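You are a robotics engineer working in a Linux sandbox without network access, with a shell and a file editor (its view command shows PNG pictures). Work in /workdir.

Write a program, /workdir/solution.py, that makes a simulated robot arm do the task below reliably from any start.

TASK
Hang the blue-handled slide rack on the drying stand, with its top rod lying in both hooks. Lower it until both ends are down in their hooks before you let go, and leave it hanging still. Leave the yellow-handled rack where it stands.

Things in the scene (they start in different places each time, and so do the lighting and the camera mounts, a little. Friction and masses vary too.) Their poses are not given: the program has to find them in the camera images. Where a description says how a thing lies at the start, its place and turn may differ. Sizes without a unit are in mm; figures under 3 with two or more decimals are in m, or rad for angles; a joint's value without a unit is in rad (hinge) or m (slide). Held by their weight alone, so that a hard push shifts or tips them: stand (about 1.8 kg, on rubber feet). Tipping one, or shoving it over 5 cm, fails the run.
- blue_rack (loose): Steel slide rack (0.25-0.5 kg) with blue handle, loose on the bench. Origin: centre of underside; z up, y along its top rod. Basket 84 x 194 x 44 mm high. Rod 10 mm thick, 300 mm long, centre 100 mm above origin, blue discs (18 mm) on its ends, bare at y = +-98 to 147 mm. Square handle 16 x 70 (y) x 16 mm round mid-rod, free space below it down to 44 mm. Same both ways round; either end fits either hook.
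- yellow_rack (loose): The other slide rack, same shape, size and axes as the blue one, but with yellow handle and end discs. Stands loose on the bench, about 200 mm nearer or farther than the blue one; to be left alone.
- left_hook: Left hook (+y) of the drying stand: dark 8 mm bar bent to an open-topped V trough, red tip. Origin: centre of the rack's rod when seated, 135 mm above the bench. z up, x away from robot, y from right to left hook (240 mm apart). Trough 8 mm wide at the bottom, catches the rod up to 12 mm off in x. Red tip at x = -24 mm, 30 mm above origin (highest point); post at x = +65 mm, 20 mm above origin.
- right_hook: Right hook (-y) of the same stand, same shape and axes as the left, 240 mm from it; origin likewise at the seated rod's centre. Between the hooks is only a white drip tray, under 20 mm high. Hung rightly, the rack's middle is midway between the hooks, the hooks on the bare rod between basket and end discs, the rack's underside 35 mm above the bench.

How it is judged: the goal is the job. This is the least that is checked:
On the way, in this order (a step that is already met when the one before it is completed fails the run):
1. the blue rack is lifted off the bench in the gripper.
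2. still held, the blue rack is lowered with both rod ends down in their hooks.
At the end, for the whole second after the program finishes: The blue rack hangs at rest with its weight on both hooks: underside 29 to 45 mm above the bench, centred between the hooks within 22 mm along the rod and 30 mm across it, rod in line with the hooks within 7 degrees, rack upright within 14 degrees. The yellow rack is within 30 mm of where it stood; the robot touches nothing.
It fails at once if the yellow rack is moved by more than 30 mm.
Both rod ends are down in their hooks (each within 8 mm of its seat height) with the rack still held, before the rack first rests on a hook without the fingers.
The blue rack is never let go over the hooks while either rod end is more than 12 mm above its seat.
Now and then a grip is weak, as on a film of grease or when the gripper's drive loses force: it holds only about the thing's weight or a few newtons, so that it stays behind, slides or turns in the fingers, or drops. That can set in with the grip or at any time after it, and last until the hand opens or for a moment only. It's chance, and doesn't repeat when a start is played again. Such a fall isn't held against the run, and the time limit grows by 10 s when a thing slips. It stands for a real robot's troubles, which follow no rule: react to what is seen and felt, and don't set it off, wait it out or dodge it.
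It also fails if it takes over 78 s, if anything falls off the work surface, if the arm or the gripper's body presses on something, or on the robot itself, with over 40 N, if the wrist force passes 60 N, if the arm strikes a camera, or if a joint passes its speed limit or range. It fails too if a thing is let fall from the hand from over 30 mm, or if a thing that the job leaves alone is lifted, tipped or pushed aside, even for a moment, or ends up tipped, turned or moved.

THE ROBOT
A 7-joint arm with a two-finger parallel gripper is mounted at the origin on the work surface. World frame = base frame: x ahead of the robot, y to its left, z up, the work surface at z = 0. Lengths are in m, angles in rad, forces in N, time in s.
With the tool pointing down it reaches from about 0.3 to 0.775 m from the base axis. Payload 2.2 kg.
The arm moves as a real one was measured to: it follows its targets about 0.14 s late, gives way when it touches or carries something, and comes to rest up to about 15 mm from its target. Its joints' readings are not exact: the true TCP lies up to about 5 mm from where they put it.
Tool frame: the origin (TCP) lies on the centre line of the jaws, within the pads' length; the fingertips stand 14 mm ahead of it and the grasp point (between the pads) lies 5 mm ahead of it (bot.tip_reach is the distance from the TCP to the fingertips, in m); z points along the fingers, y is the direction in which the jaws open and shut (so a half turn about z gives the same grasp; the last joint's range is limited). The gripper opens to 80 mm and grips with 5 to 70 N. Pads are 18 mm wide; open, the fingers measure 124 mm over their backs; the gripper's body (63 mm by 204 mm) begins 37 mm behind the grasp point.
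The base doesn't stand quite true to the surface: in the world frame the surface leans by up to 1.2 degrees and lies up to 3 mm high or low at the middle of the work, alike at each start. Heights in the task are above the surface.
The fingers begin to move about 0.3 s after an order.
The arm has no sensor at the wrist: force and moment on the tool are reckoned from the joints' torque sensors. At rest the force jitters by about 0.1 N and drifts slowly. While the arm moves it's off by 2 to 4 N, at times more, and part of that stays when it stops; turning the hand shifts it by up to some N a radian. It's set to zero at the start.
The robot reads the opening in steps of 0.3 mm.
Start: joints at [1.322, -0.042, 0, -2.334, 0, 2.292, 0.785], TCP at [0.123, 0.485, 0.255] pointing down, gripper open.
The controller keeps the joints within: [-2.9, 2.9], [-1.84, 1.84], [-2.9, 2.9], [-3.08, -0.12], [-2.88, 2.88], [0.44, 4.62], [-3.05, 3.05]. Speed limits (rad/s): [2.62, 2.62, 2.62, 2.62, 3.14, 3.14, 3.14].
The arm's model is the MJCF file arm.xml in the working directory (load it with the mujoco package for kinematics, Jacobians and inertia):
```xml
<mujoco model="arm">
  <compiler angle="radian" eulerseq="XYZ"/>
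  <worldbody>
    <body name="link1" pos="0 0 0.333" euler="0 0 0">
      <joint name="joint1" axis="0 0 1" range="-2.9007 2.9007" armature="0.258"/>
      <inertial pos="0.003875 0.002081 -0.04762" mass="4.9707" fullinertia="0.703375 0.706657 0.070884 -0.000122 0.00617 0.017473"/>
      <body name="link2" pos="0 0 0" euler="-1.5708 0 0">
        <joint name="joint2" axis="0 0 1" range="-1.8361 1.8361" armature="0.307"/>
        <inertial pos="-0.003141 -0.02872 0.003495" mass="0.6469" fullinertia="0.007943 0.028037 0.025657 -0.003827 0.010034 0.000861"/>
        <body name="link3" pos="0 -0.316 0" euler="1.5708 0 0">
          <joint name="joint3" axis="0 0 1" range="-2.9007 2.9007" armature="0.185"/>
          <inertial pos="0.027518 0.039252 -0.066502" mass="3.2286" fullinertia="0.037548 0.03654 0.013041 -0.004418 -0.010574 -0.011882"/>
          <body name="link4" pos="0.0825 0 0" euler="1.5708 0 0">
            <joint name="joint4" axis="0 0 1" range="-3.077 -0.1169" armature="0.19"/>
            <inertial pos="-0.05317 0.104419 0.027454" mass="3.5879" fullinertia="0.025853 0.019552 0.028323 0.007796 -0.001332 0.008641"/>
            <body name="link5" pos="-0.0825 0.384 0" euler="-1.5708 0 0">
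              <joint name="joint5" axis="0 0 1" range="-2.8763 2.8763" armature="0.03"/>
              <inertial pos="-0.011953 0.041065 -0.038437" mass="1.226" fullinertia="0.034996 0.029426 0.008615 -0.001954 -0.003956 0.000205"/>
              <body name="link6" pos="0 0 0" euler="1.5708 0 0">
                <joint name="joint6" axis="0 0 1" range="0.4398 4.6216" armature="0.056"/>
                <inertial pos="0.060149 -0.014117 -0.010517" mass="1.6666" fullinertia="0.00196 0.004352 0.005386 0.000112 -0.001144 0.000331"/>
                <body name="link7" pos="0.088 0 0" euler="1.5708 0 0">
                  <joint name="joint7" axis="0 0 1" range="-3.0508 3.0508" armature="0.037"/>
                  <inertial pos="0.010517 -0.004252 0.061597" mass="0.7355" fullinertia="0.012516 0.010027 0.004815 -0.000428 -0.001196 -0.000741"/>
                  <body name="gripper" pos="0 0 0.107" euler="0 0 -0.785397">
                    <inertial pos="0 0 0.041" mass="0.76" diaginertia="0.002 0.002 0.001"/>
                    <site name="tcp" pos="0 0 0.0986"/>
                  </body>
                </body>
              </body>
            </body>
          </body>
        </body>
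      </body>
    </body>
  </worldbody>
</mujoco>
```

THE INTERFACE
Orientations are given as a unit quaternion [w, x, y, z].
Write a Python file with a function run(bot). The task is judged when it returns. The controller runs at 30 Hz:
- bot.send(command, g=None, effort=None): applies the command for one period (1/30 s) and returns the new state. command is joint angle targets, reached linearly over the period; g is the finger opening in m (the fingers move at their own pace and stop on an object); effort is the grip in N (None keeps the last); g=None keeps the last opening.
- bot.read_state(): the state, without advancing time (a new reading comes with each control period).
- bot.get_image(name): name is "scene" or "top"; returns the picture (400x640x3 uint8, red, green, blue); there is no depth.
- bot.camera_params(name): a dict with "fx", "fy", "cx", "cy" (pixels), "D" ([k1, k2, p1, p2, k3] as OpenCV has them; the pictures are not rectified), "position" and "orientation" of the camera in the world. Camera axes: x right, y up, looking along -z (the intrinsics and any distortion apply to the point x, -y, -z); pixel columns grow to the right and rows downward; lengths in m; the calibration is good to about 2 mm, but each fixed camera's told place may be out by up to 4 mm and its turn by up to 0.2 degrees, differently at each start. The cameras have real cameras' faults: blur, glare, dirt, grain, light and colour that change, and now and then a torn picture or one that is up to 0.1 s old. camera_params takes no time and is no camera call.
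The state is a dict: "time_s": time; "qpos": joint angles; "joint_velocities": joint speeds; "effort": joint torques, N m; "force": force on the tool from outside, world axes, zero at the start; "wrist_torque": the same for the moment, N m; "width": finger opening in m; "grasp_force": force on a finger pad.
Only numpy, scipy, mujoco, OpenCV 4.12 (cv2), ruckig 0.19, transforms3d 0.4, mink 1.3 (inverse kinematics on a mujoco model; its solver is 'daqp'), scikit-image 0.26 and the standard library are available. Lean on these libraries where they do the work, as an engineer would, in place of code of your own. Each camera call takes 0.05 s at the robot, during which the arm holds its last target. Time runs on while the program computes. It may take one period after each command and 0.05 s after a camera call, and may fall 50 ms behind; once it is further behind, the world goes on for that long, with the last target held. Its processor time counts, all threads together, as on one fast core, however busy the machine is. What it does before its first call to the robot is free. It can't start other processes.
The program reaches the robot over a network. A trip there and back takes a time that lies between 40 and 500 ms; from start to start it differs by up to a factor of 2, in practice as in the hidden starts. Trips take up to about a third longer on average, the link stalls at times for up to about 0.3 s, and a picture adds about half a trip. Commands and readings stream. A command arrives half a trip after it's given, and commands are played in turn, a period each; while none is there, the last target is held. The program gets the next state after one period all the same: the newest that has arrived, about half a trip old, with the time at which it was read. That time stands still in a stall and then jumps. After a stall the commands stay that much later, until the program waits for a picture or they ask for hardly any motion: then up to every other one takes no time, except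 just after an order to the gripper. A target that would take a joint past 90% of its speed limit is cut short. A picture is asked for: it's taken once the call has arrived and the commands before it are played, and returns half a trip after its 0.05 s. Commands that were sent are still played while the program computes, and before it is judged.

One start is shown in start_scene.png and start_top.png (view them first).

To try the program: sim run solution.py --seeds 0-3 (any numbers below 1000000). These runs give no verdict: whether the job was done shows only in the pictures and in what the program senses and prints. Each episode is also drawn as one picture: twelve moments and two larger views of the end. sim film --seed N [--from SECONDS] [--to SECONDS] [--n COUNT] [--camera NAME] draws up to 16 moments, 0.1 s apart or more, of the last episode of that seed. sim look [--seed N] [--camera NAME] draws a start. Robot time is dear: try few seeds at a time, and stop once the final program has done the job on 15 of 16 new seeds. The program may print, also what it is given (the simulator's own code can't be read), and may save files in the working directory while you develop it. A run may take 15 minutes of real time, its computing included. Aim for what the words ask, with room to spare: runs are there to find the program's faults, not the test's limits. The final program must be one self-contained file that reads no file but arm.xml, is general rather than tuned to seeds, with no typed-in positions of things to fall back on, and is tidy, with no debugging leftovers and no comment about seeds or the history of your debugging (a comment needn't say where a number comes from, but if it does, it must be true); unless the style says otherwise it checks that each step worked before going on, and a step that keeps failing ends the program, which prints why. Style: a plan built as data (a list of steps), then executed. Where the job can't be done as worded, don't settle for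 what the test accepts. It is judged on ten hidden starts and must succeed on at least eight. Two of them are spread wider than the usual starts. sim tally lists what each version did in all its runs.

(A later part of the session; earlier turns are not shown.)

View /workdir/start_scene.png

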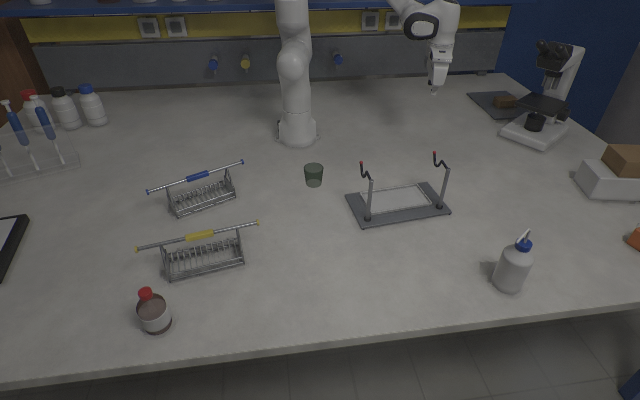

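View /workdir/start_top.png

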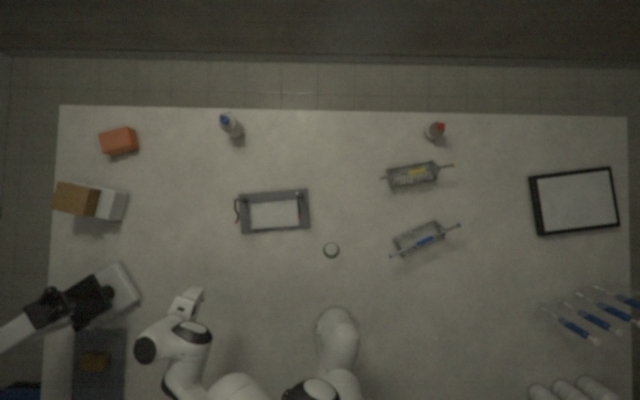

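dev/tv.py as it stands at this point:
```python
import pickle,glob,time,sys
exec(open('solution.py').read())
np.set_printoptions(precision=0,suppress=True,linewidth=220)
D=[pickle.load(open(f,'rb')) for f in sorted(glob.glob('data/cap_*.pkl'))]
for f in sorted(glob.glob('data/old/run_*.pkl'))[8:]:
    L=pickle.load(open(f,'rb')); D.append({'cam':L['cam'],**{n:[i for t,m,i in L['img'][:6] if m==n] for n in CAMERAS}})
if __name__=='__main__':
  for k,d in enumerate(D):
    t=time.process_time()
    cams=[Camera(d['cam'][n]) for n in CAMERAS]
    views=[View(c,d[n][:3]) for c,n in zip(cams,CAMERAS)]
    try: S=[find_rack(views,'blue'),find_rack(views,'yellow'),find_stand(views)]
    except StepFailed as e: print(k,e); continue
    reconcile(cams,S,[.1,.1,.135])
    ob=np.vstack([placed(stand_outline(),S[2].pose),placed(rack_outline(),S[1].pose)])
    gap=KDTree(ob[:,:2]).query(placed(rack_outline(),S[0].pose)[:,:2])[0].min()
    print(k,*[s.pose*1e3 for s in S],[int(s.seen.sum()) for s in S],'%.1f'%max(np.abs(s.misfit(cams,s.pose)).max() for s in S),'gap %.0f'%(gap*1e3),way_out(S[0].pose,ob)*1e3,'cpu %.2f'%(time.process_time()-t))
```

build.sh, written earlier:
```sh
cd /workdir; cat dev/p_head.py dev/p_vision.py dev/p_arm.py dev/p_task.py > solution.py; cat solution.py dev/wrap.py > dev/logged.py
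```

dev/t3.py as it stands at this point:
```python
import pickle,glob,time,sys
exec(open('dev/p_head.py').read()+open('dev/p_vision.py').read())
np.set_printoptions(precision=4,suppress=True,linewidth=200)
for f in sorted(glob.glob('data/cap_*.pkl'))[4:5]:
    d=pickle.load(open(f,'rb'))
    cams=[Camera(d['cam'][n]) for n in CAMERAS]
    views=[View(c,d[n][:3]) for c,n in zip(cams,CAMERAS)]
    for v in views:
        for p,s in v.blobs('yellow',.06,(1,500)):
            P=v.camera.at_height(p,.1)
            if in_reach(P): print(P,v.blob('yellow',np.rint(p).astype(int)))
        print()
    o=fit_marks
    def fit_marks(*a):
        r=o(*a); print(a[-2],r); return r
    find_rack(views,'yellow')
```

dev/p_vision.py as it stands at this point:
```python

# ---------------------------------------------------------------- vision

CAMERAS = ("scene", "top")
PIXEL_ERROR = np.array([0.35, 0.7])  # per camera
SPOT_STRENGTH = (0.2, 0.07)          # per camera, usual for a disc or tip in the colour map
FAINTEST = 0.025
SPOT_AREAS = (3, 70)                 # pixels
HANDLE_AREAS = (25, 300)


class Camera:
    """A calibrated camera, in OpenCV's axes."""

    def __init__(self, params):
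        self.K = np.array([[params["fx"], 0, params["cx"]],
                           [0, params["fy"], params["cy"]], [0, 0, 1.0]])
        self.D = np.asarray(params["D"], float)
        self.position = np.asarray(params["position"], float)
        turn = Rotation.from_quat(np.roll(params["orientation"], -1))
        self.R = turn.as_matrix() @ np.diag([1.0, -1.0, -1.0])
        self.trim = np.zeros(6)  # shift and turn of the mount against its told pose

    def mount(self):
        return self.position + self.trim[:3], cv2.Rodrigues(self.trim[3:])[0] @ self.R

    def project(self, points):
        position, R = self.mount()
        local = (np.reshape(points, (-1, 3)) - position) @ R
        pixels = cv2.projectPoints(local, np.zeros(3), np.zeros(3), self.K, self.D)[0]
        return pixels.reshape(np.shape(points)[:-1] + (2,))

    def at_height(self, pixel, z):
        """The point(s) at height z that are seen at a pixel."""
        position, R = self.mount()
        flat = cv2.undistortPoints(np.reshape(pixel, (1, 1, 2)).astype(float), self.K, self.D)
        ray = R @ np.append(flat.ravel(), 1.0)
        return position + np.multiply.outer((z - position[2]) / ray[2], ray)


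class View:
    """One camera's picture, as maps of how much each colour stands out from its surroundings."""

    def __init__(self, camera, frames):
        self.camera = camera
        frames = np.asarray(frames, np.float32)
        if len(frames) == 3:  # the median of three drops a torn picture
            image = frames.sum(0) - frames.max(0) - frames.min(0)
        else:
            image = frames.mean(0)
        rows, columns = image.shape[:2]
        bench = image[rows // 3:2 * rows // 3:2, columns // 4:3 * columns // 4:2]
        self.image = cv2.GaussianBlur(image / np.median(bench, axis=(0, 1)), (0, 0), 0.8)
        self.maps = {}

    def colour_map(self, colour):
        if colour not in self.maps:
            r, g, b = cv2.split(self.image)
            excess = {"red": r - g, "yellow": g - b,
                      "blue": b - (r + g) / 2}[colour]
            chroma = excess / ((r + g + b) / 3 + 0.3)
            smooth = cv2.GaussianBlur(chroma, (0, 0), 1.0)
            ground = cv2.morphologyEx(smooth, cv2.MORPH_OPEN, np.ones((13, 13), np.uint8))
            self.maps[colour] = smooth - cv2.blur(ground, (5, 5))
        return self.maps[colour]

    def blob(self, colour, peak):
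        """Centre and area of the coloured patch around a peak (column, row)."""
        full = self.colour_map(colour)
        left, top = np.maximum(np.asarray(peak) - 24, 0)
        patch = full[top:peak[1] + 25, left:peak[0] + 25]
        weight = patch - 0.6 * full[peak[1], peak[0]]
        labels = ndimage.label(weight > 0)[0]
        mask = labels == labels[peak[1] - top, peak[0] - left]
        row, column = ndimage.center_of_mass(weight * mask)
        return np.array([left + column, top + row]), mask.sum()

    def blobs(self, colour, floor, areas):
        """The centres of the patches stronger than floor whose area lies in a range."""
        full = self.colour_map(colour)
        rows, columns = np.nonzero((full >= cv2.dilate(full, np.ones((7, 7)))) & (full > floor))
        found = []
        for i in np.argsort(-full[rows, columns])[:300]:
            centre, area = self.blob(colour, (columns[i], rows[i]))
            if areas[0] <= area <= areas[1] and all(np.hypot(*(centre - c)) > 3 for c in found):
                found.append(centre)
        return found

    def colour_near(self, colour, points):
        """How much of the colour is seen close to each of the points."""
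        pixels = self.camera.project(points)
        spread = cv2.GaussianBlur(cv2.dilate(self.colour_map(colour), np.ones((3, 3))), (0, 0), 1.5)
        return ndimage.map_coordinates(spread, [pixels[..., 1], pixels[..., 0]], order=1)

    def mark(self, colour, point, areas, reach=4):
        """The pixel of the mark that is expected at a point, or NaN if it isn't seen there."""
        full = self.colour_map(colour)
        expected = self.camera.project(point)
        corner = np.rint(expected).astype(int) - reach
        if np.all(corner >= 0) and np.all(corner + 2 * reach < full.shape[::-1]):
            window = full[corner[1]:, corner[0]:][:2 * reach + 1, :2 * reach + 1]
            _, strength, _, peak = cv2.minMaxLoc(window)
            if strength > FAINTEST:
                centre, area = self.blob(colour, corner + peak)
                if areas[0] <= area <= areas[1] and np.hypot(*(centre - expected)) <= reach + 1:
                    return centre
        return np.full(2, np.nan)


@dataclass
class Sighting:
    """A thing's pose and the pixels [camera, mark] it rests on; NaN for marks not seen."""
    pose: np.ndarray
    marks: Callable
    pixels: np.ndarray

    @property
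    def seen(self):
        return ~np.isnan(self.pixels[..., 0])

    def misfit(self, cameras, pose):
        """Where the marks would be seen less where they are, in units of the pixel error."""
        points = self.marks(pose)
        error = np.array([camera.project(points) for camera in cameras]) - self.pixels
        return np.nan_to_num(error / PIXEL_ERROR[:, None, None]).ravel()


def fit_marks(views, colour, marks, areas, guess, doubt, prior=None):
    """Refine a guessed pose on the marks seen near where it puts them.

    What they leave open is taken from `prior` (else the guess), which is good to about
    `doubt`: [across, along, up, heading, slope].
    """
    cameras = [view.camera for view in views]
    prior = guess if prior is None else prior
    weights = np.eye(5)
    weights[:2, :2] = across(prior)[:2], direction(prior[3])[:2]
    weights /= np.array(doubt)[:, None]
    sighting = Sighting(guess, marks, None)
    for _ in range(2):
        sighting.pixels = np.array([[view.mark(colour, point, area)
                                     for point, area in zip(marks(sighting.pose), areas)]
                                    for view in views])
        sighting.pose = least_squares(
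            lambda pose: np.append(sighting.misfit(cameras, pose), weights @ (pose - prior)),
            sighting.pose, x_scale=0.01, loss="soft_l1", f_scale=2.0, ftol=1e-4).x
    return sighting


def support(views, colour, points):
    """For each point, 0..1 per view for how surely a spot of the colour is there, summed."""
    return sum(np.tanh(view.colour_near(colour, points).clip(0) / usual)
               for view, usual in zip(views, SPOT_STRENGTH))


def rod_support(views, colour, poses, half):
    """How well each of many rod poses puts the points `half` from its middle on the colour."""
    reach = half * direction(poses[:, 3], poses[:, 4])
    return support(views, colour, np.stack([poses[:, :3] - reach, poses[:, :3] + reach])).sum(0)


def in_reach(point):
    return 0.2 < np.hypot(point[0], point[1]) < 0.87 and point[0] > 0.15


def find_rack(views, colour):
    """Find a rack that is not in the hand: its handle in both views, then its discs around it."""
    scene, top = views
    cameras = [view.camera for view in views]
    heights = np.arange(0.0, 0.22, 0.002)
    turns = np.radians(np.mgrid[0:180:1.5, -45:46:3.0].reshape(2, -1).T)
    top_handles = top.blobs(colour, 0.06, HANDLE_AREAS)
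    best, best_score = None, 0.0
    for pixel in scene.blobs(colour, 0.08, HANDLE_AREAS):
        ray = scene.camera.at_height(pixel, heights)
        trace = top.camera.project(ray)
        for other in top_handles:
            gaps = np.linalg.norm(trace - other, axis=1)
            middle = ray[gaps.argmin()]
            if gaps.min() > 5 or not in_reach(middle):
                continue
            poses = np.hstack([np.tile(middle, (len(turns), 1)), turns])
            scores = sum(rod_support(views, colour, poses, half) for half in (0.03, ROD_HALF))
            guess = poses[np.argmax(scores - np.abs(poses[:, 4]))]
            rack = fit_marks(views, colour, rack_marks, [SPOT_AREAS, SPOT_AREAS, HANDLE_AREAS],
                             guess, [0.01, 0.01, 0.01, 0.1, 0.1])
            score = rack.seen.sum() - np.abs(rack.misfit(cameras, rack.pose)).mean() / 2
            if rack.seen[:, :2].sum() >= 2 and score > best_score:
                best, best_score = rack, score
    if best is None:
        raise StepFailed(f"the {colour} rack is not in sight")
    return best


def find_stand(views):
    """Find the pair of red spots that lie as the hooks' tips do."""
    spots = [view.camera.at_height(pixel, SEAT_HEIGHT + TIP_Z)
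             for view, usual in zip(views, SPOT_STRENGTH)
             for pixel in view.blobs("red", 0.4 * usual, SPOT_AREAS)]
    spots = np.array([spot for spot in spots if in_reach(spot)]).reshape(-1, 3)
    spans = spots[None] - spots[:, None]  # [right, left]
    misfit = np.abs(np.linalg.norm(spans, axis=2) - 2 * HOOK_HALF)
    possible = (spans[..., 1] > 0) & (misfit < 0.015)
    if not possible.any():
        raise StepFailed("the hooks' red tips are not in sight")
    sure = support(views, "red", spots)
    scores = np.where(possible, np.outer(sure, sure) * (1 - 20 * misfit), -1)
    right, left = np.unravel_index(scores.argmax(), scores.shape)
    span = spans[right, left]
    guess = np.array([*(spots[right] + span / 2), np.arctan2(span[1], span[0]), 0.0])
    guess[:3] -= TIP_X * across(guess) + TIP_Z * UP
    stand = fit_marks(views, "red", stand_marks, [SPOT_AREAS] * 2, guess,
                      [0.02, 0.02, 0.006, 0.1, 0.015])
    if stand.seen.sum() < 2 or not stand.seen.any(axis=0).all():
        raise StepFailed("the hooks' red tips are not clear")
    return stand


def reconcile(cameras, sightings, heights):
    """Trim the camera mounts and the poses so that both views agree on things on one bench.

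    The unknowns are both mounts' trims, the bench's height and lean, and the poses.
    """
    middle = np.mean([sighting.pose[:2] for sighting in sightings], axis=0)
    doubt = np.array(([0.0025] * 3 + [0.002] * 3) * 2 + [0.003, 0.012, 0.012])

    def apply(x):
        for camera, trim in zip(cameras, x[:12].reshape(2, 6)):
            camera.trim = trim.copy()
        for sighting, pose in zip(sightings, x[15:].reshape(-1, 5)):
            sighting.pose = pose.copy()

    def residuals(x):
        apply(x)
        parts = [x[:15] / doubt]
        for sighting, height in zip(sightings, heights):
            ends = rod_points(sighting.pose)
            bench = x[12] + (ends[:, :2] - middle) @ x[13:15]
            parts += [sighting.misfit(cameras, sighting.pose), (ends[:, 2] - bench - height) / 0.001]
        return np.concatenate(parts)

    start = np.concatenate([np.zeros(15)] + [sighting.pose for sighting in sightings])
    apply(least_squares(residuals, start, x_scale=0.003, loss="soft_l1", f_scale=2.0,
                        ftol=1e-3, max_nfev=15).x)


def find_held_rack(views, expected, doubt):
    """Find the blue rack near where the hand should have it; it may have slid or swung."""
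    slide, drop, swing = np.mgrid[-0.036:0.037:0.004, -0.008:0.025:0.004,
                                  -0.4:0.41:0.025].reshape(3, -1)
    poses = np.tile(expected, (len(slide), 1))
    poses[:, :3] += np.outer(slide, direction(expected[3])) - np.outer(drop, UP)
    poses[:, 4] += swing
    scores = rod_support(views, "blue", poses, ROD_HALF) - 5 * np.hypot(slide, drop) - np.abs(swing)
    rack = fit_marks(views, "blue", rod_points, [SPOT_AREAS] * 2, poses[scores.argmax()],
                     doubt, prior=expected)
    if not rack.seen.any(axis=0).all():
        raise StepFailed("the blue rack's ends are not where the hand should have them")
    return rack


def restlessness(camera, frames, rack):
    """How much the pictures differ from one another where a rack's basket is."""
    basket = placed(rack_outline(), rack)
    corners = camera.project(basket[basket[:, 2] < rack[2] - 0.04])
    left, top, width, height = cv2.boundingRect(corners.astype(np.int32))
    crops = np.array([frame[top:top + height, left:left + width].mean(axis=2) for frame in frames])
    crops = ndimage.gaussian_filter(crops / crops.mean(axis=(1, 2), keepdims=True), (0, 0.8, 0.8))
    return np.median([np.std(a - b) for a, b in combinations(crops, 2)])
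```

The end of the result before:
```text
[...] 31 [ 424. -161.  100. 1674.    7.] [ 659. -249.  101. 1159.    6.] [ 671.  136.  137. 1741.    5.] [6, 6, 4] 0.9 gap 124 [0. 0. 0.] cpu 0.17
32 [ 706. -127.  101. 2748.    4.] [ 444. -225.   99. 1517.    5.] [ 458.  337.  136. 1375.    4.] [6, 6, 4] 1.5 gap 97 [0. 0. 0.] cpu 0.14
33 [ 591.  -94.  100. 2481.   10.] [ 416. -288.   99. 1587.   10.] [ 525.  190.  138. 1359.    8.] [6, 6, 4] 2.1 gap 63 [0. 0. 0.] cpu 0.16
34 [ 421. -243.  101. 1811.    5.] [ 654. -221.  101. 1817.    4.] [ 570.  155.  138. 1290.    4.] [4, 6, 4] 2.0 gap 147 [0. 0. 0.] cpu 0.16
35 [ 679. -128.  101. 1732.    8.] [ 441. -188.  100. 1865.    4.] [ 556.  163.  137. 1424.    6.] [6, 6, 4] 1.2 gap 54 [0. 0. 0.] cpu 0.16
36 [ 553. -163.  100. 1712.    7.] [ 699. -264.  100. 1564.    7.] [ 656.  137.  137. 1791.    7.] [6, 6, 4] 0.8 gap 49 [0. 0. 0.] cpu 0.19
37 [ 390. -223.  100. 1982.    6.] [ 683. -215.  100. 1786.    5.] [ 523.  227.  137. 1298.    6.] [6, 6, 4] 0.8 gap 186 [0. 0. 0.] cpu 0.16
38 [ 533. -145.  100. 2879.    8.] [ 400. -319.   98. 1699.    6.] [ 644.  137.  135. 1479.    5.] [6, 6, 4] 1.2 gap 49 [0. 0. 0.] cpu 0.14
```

```bash
cd /workdir; cat > dev/t4.py <<'E'
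import sys; sys.path.insert(0,'dev')
from tv import *
rows=[]
for k in (12,8,17):
    d=D[k]
    a=np.mean(d['scene'],0)[130:320,100:460]; b=np.mean(d['top'],0)[120:272,210:498]
    rows.append(np.hstack([cv2.resize(a,None,fx=2.4,fy=2.4,interpolation=cv2.INTER_CUBIC)*1.3, cv2.resize(b,None,fx=3,fy=3,interpolation=cv2.INTER_CUBIC)*1.6]))
cv2.imwrite('pics/a.png',np.vstack(rows).clip(0,255)[...,::-1].astype(np.uint8))
d=D[12];cams=[Camera(d['cam'][n]) for n in CAMERAS]; views=[View(c,d[n][:3]) for c,n in zip(cams,CAMERAS)]
for v in views:
    for p in v.blobs('blue',.03,(1,900)):
        P=v.camera.at_height(p,.1); u=np.rint(p).astype(int)
        if in_reach(P): print(P*1e3,v.blob('blue',u),v.colour_map('blue')[u[1],u[0]])
    print()
E
python dev/t4.py
```

View /workdir/pics/a.png

```text
[ 580. -318.  100.] (array([202., 228.]), np.int64(106)) 0.26714748
[ 431. -234.  100.] (array([234., 194.]), np.int64(13)) 0.2421784
[371. 538. 100.] (array([464., 165.]), np.int64(21)) 0.093147375
[ 695. -384.  100.] (array([168., 262.]), np.int64(20)) 0.07830929
[405. 555. 100.] (array([473., 170.]), np.int64(25)) 0.0780161
[621. 434. 100.] (array([469., 213.]), np.int64(16)) 0.07289954
[404. 288. 100.] (array([397., 176.]), np.int64(23)) 0.06103421
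[370. 280. 100.] (array([391., 171.]), np.int64(18)) 0.057847247
[541. 435. 100.] (array([457., 197.]), np.int64(169)) 0.041338187
[ 349. -314.  100.] (array([209., 182.]), np.int64(38)) 0.044651896
[575. 467. 100.] (array([463., 204.]), np.int64(742)) 0.01826501
[424. 534. 100.] (array([471., 175.]), np.int64(384)) 0.007865964
[465. 516. 100.] (array([465., 185.]), np.int64(1231)) 0.0031934325
[ 401. -308.  100.] (array([210., 191.]), np.int64(44)) 0.043019593
[509. 498. 100.] (array([465., 190.]), np.int64(680)) 0.013972732
[628. 215. 100.] (array([396., 222.]), np.int64(55)) 0.039528463
[441. 277. 100.] (array([391., 170.]), np.int64(80)) -0.0027060965
[535. 199. 100.] (array([382., 202.]), np.int64(188)) 0.03686075
[630. 357. 100.] (array([448., 216.]), np.int64(499)) 0.028924406
[ 374. -311.  100.] (array([209., 186.]), np.int64(101)) -0.05051732

[ 579. -302.  100.] (array([416., 191.]), np.int64(75)) 0.25019237
[ 450. -224.  100.] (array([397., 224.]), np.int64(24)) 0.04114822
```

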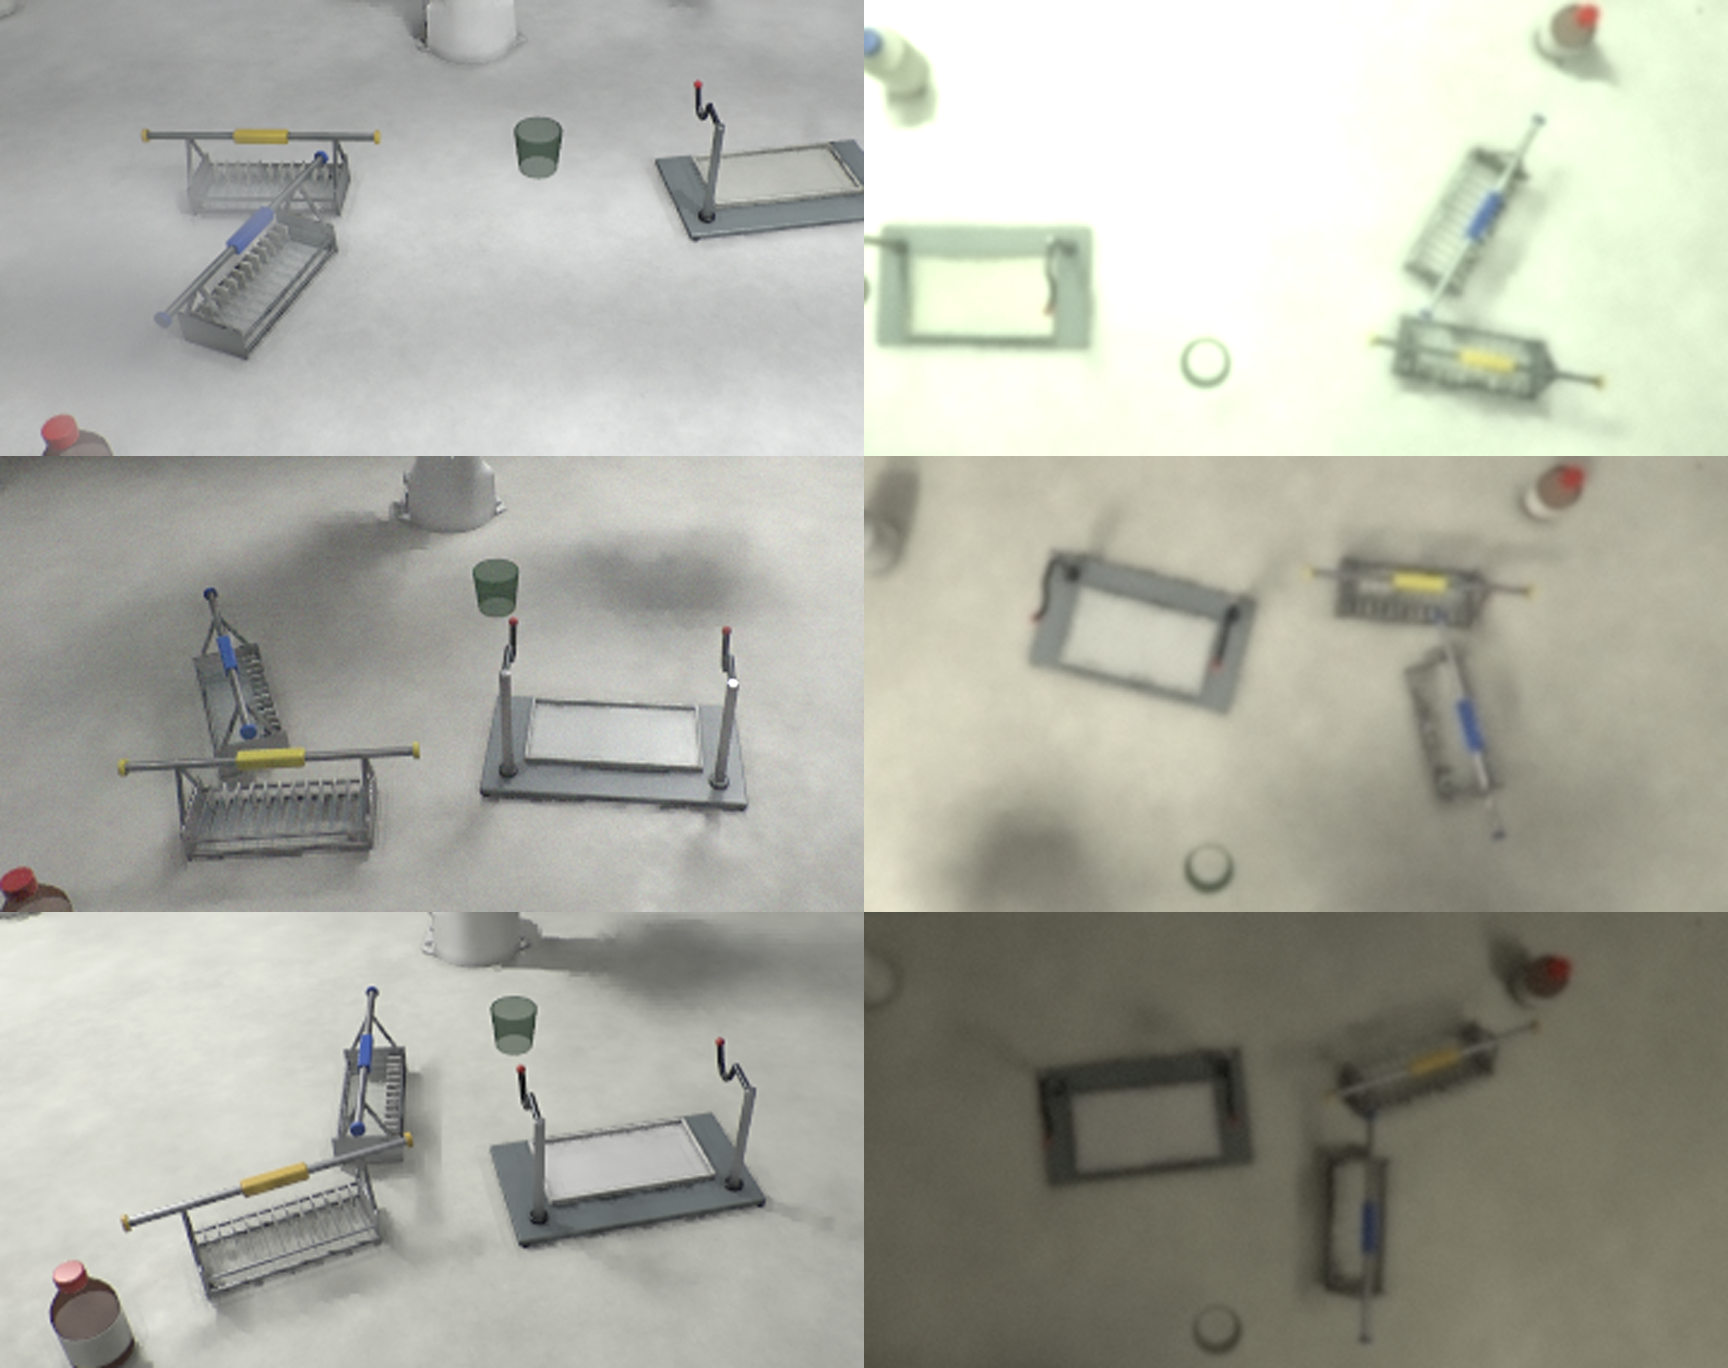

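```bash
cd /workdir; python - <<'E'
s=open('dev/p_vision.py').read()
s=s.replace("gaps.min() > 5","gaps.min() > 9").replace("areas, reach=4","areas, reach=6").replace("(misfit < 0.015)","(misfit < 0.02)")
open('dev/p_vision.py','w').write(s)
E
sh dev/build.sh; cat > dev/t5.py <<'E'
import sys; sys.path.insert(0,'dev')
from tv import *
rng=np.random.default_rng(0)
def solve(d,ims,pert):
    cams=[Camera(d['cam'][n]) for n in CAMERAS]
    for c in cams: c.position=c.position+rng.uniform(-1,1,3)*pert
    views=[View(c,i) for c,i in zip(cams,ims)]
    S=[find_rack(views,'blue'),find_rack(views,'yellow'),find_stand(views)]; reconcile(cams,S,[.1,.1,.135]); return S,cams
def damage(ims,kind):
    out=[]; yy,xx=np.mgrid[:400,:640]; c=rng.uniform((170,160),(450,280)); g=np.exp(-((xx-c[0])**2+(yy-c[1])**2)/2/rng.uniform(20,70)**2)[...,None]
    for i in ims:
        i=i.astype(float)
        if kind==1: i=i*.6+rng.normal(0,4,i.shape)
        if kind==2: i=i*(1-.5*g)+.5*g*230
        if kind==3: i=cv2.GaussianBlur(i,(0,0),1.0)*(1-.5*g)
        out.append(i.clip(0,255).astype(np.uint8))
    return out
bad=0;n=0
for k,d in enumerate(D):
    ims=[d[n_][:3] for n_ in CAMERAS]; S0,c0=solve(d,ims,0)
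    if k==12: print([s.pose*1e3 for s in S0],[s.seen.sum() for s in S0],[c.trim*1e3 for c in c0],[np.abs(s.misfit(c0,s.pose)).max() for s in S0])
    for kind in range(4):
        n+=1
        try: S,_=solve(d,[damage(i,kind) for i in ims],.005 if kind==0 else 0)
        except StepFailed as e: print(k,kind,e); bad+=1; continue
        e=[max(np.abs(a.pose-b.pose)[:3].max(),.12*abs(half_turn(a.pose[3]-b.pose[3])))*1e3 for a,b in zip(S,S0)]
        if max(e)>(7 if kind==0 else 2.5): print(k,kind,np.array(e),[int(s.seen.sum()) for s in S]); bad+=1
print(bad,n)
E
python dev/t5.py
```

```text
2 2 [3. 0. 0.] [4, 6, 4]
3 2 the hooks' red tips are not in sight
Traceback (most recent call last):
  File "/workdir/dev/t5.py", line 20, in <module>
    ims=[d[n_][:3] for n_ in CAMERAS]; S0,c0=solve(d,ims,0)
                                             ~~~~~^^^^^^^^^
  File "/workdir/dev/t5.py", line 8, in solve
    S=[find_rack(views,'blue'),find_rack(views,'yellow'),find_stand(views)]; reconcile(cams,S,[.1,.1,.135]); return S,cams
       ~~~~~~~~~^^^^^^^^^^^^^^
  File "<string>", line 266, in find_rack
tv.StepFailed: the blue rack is not in sight
```

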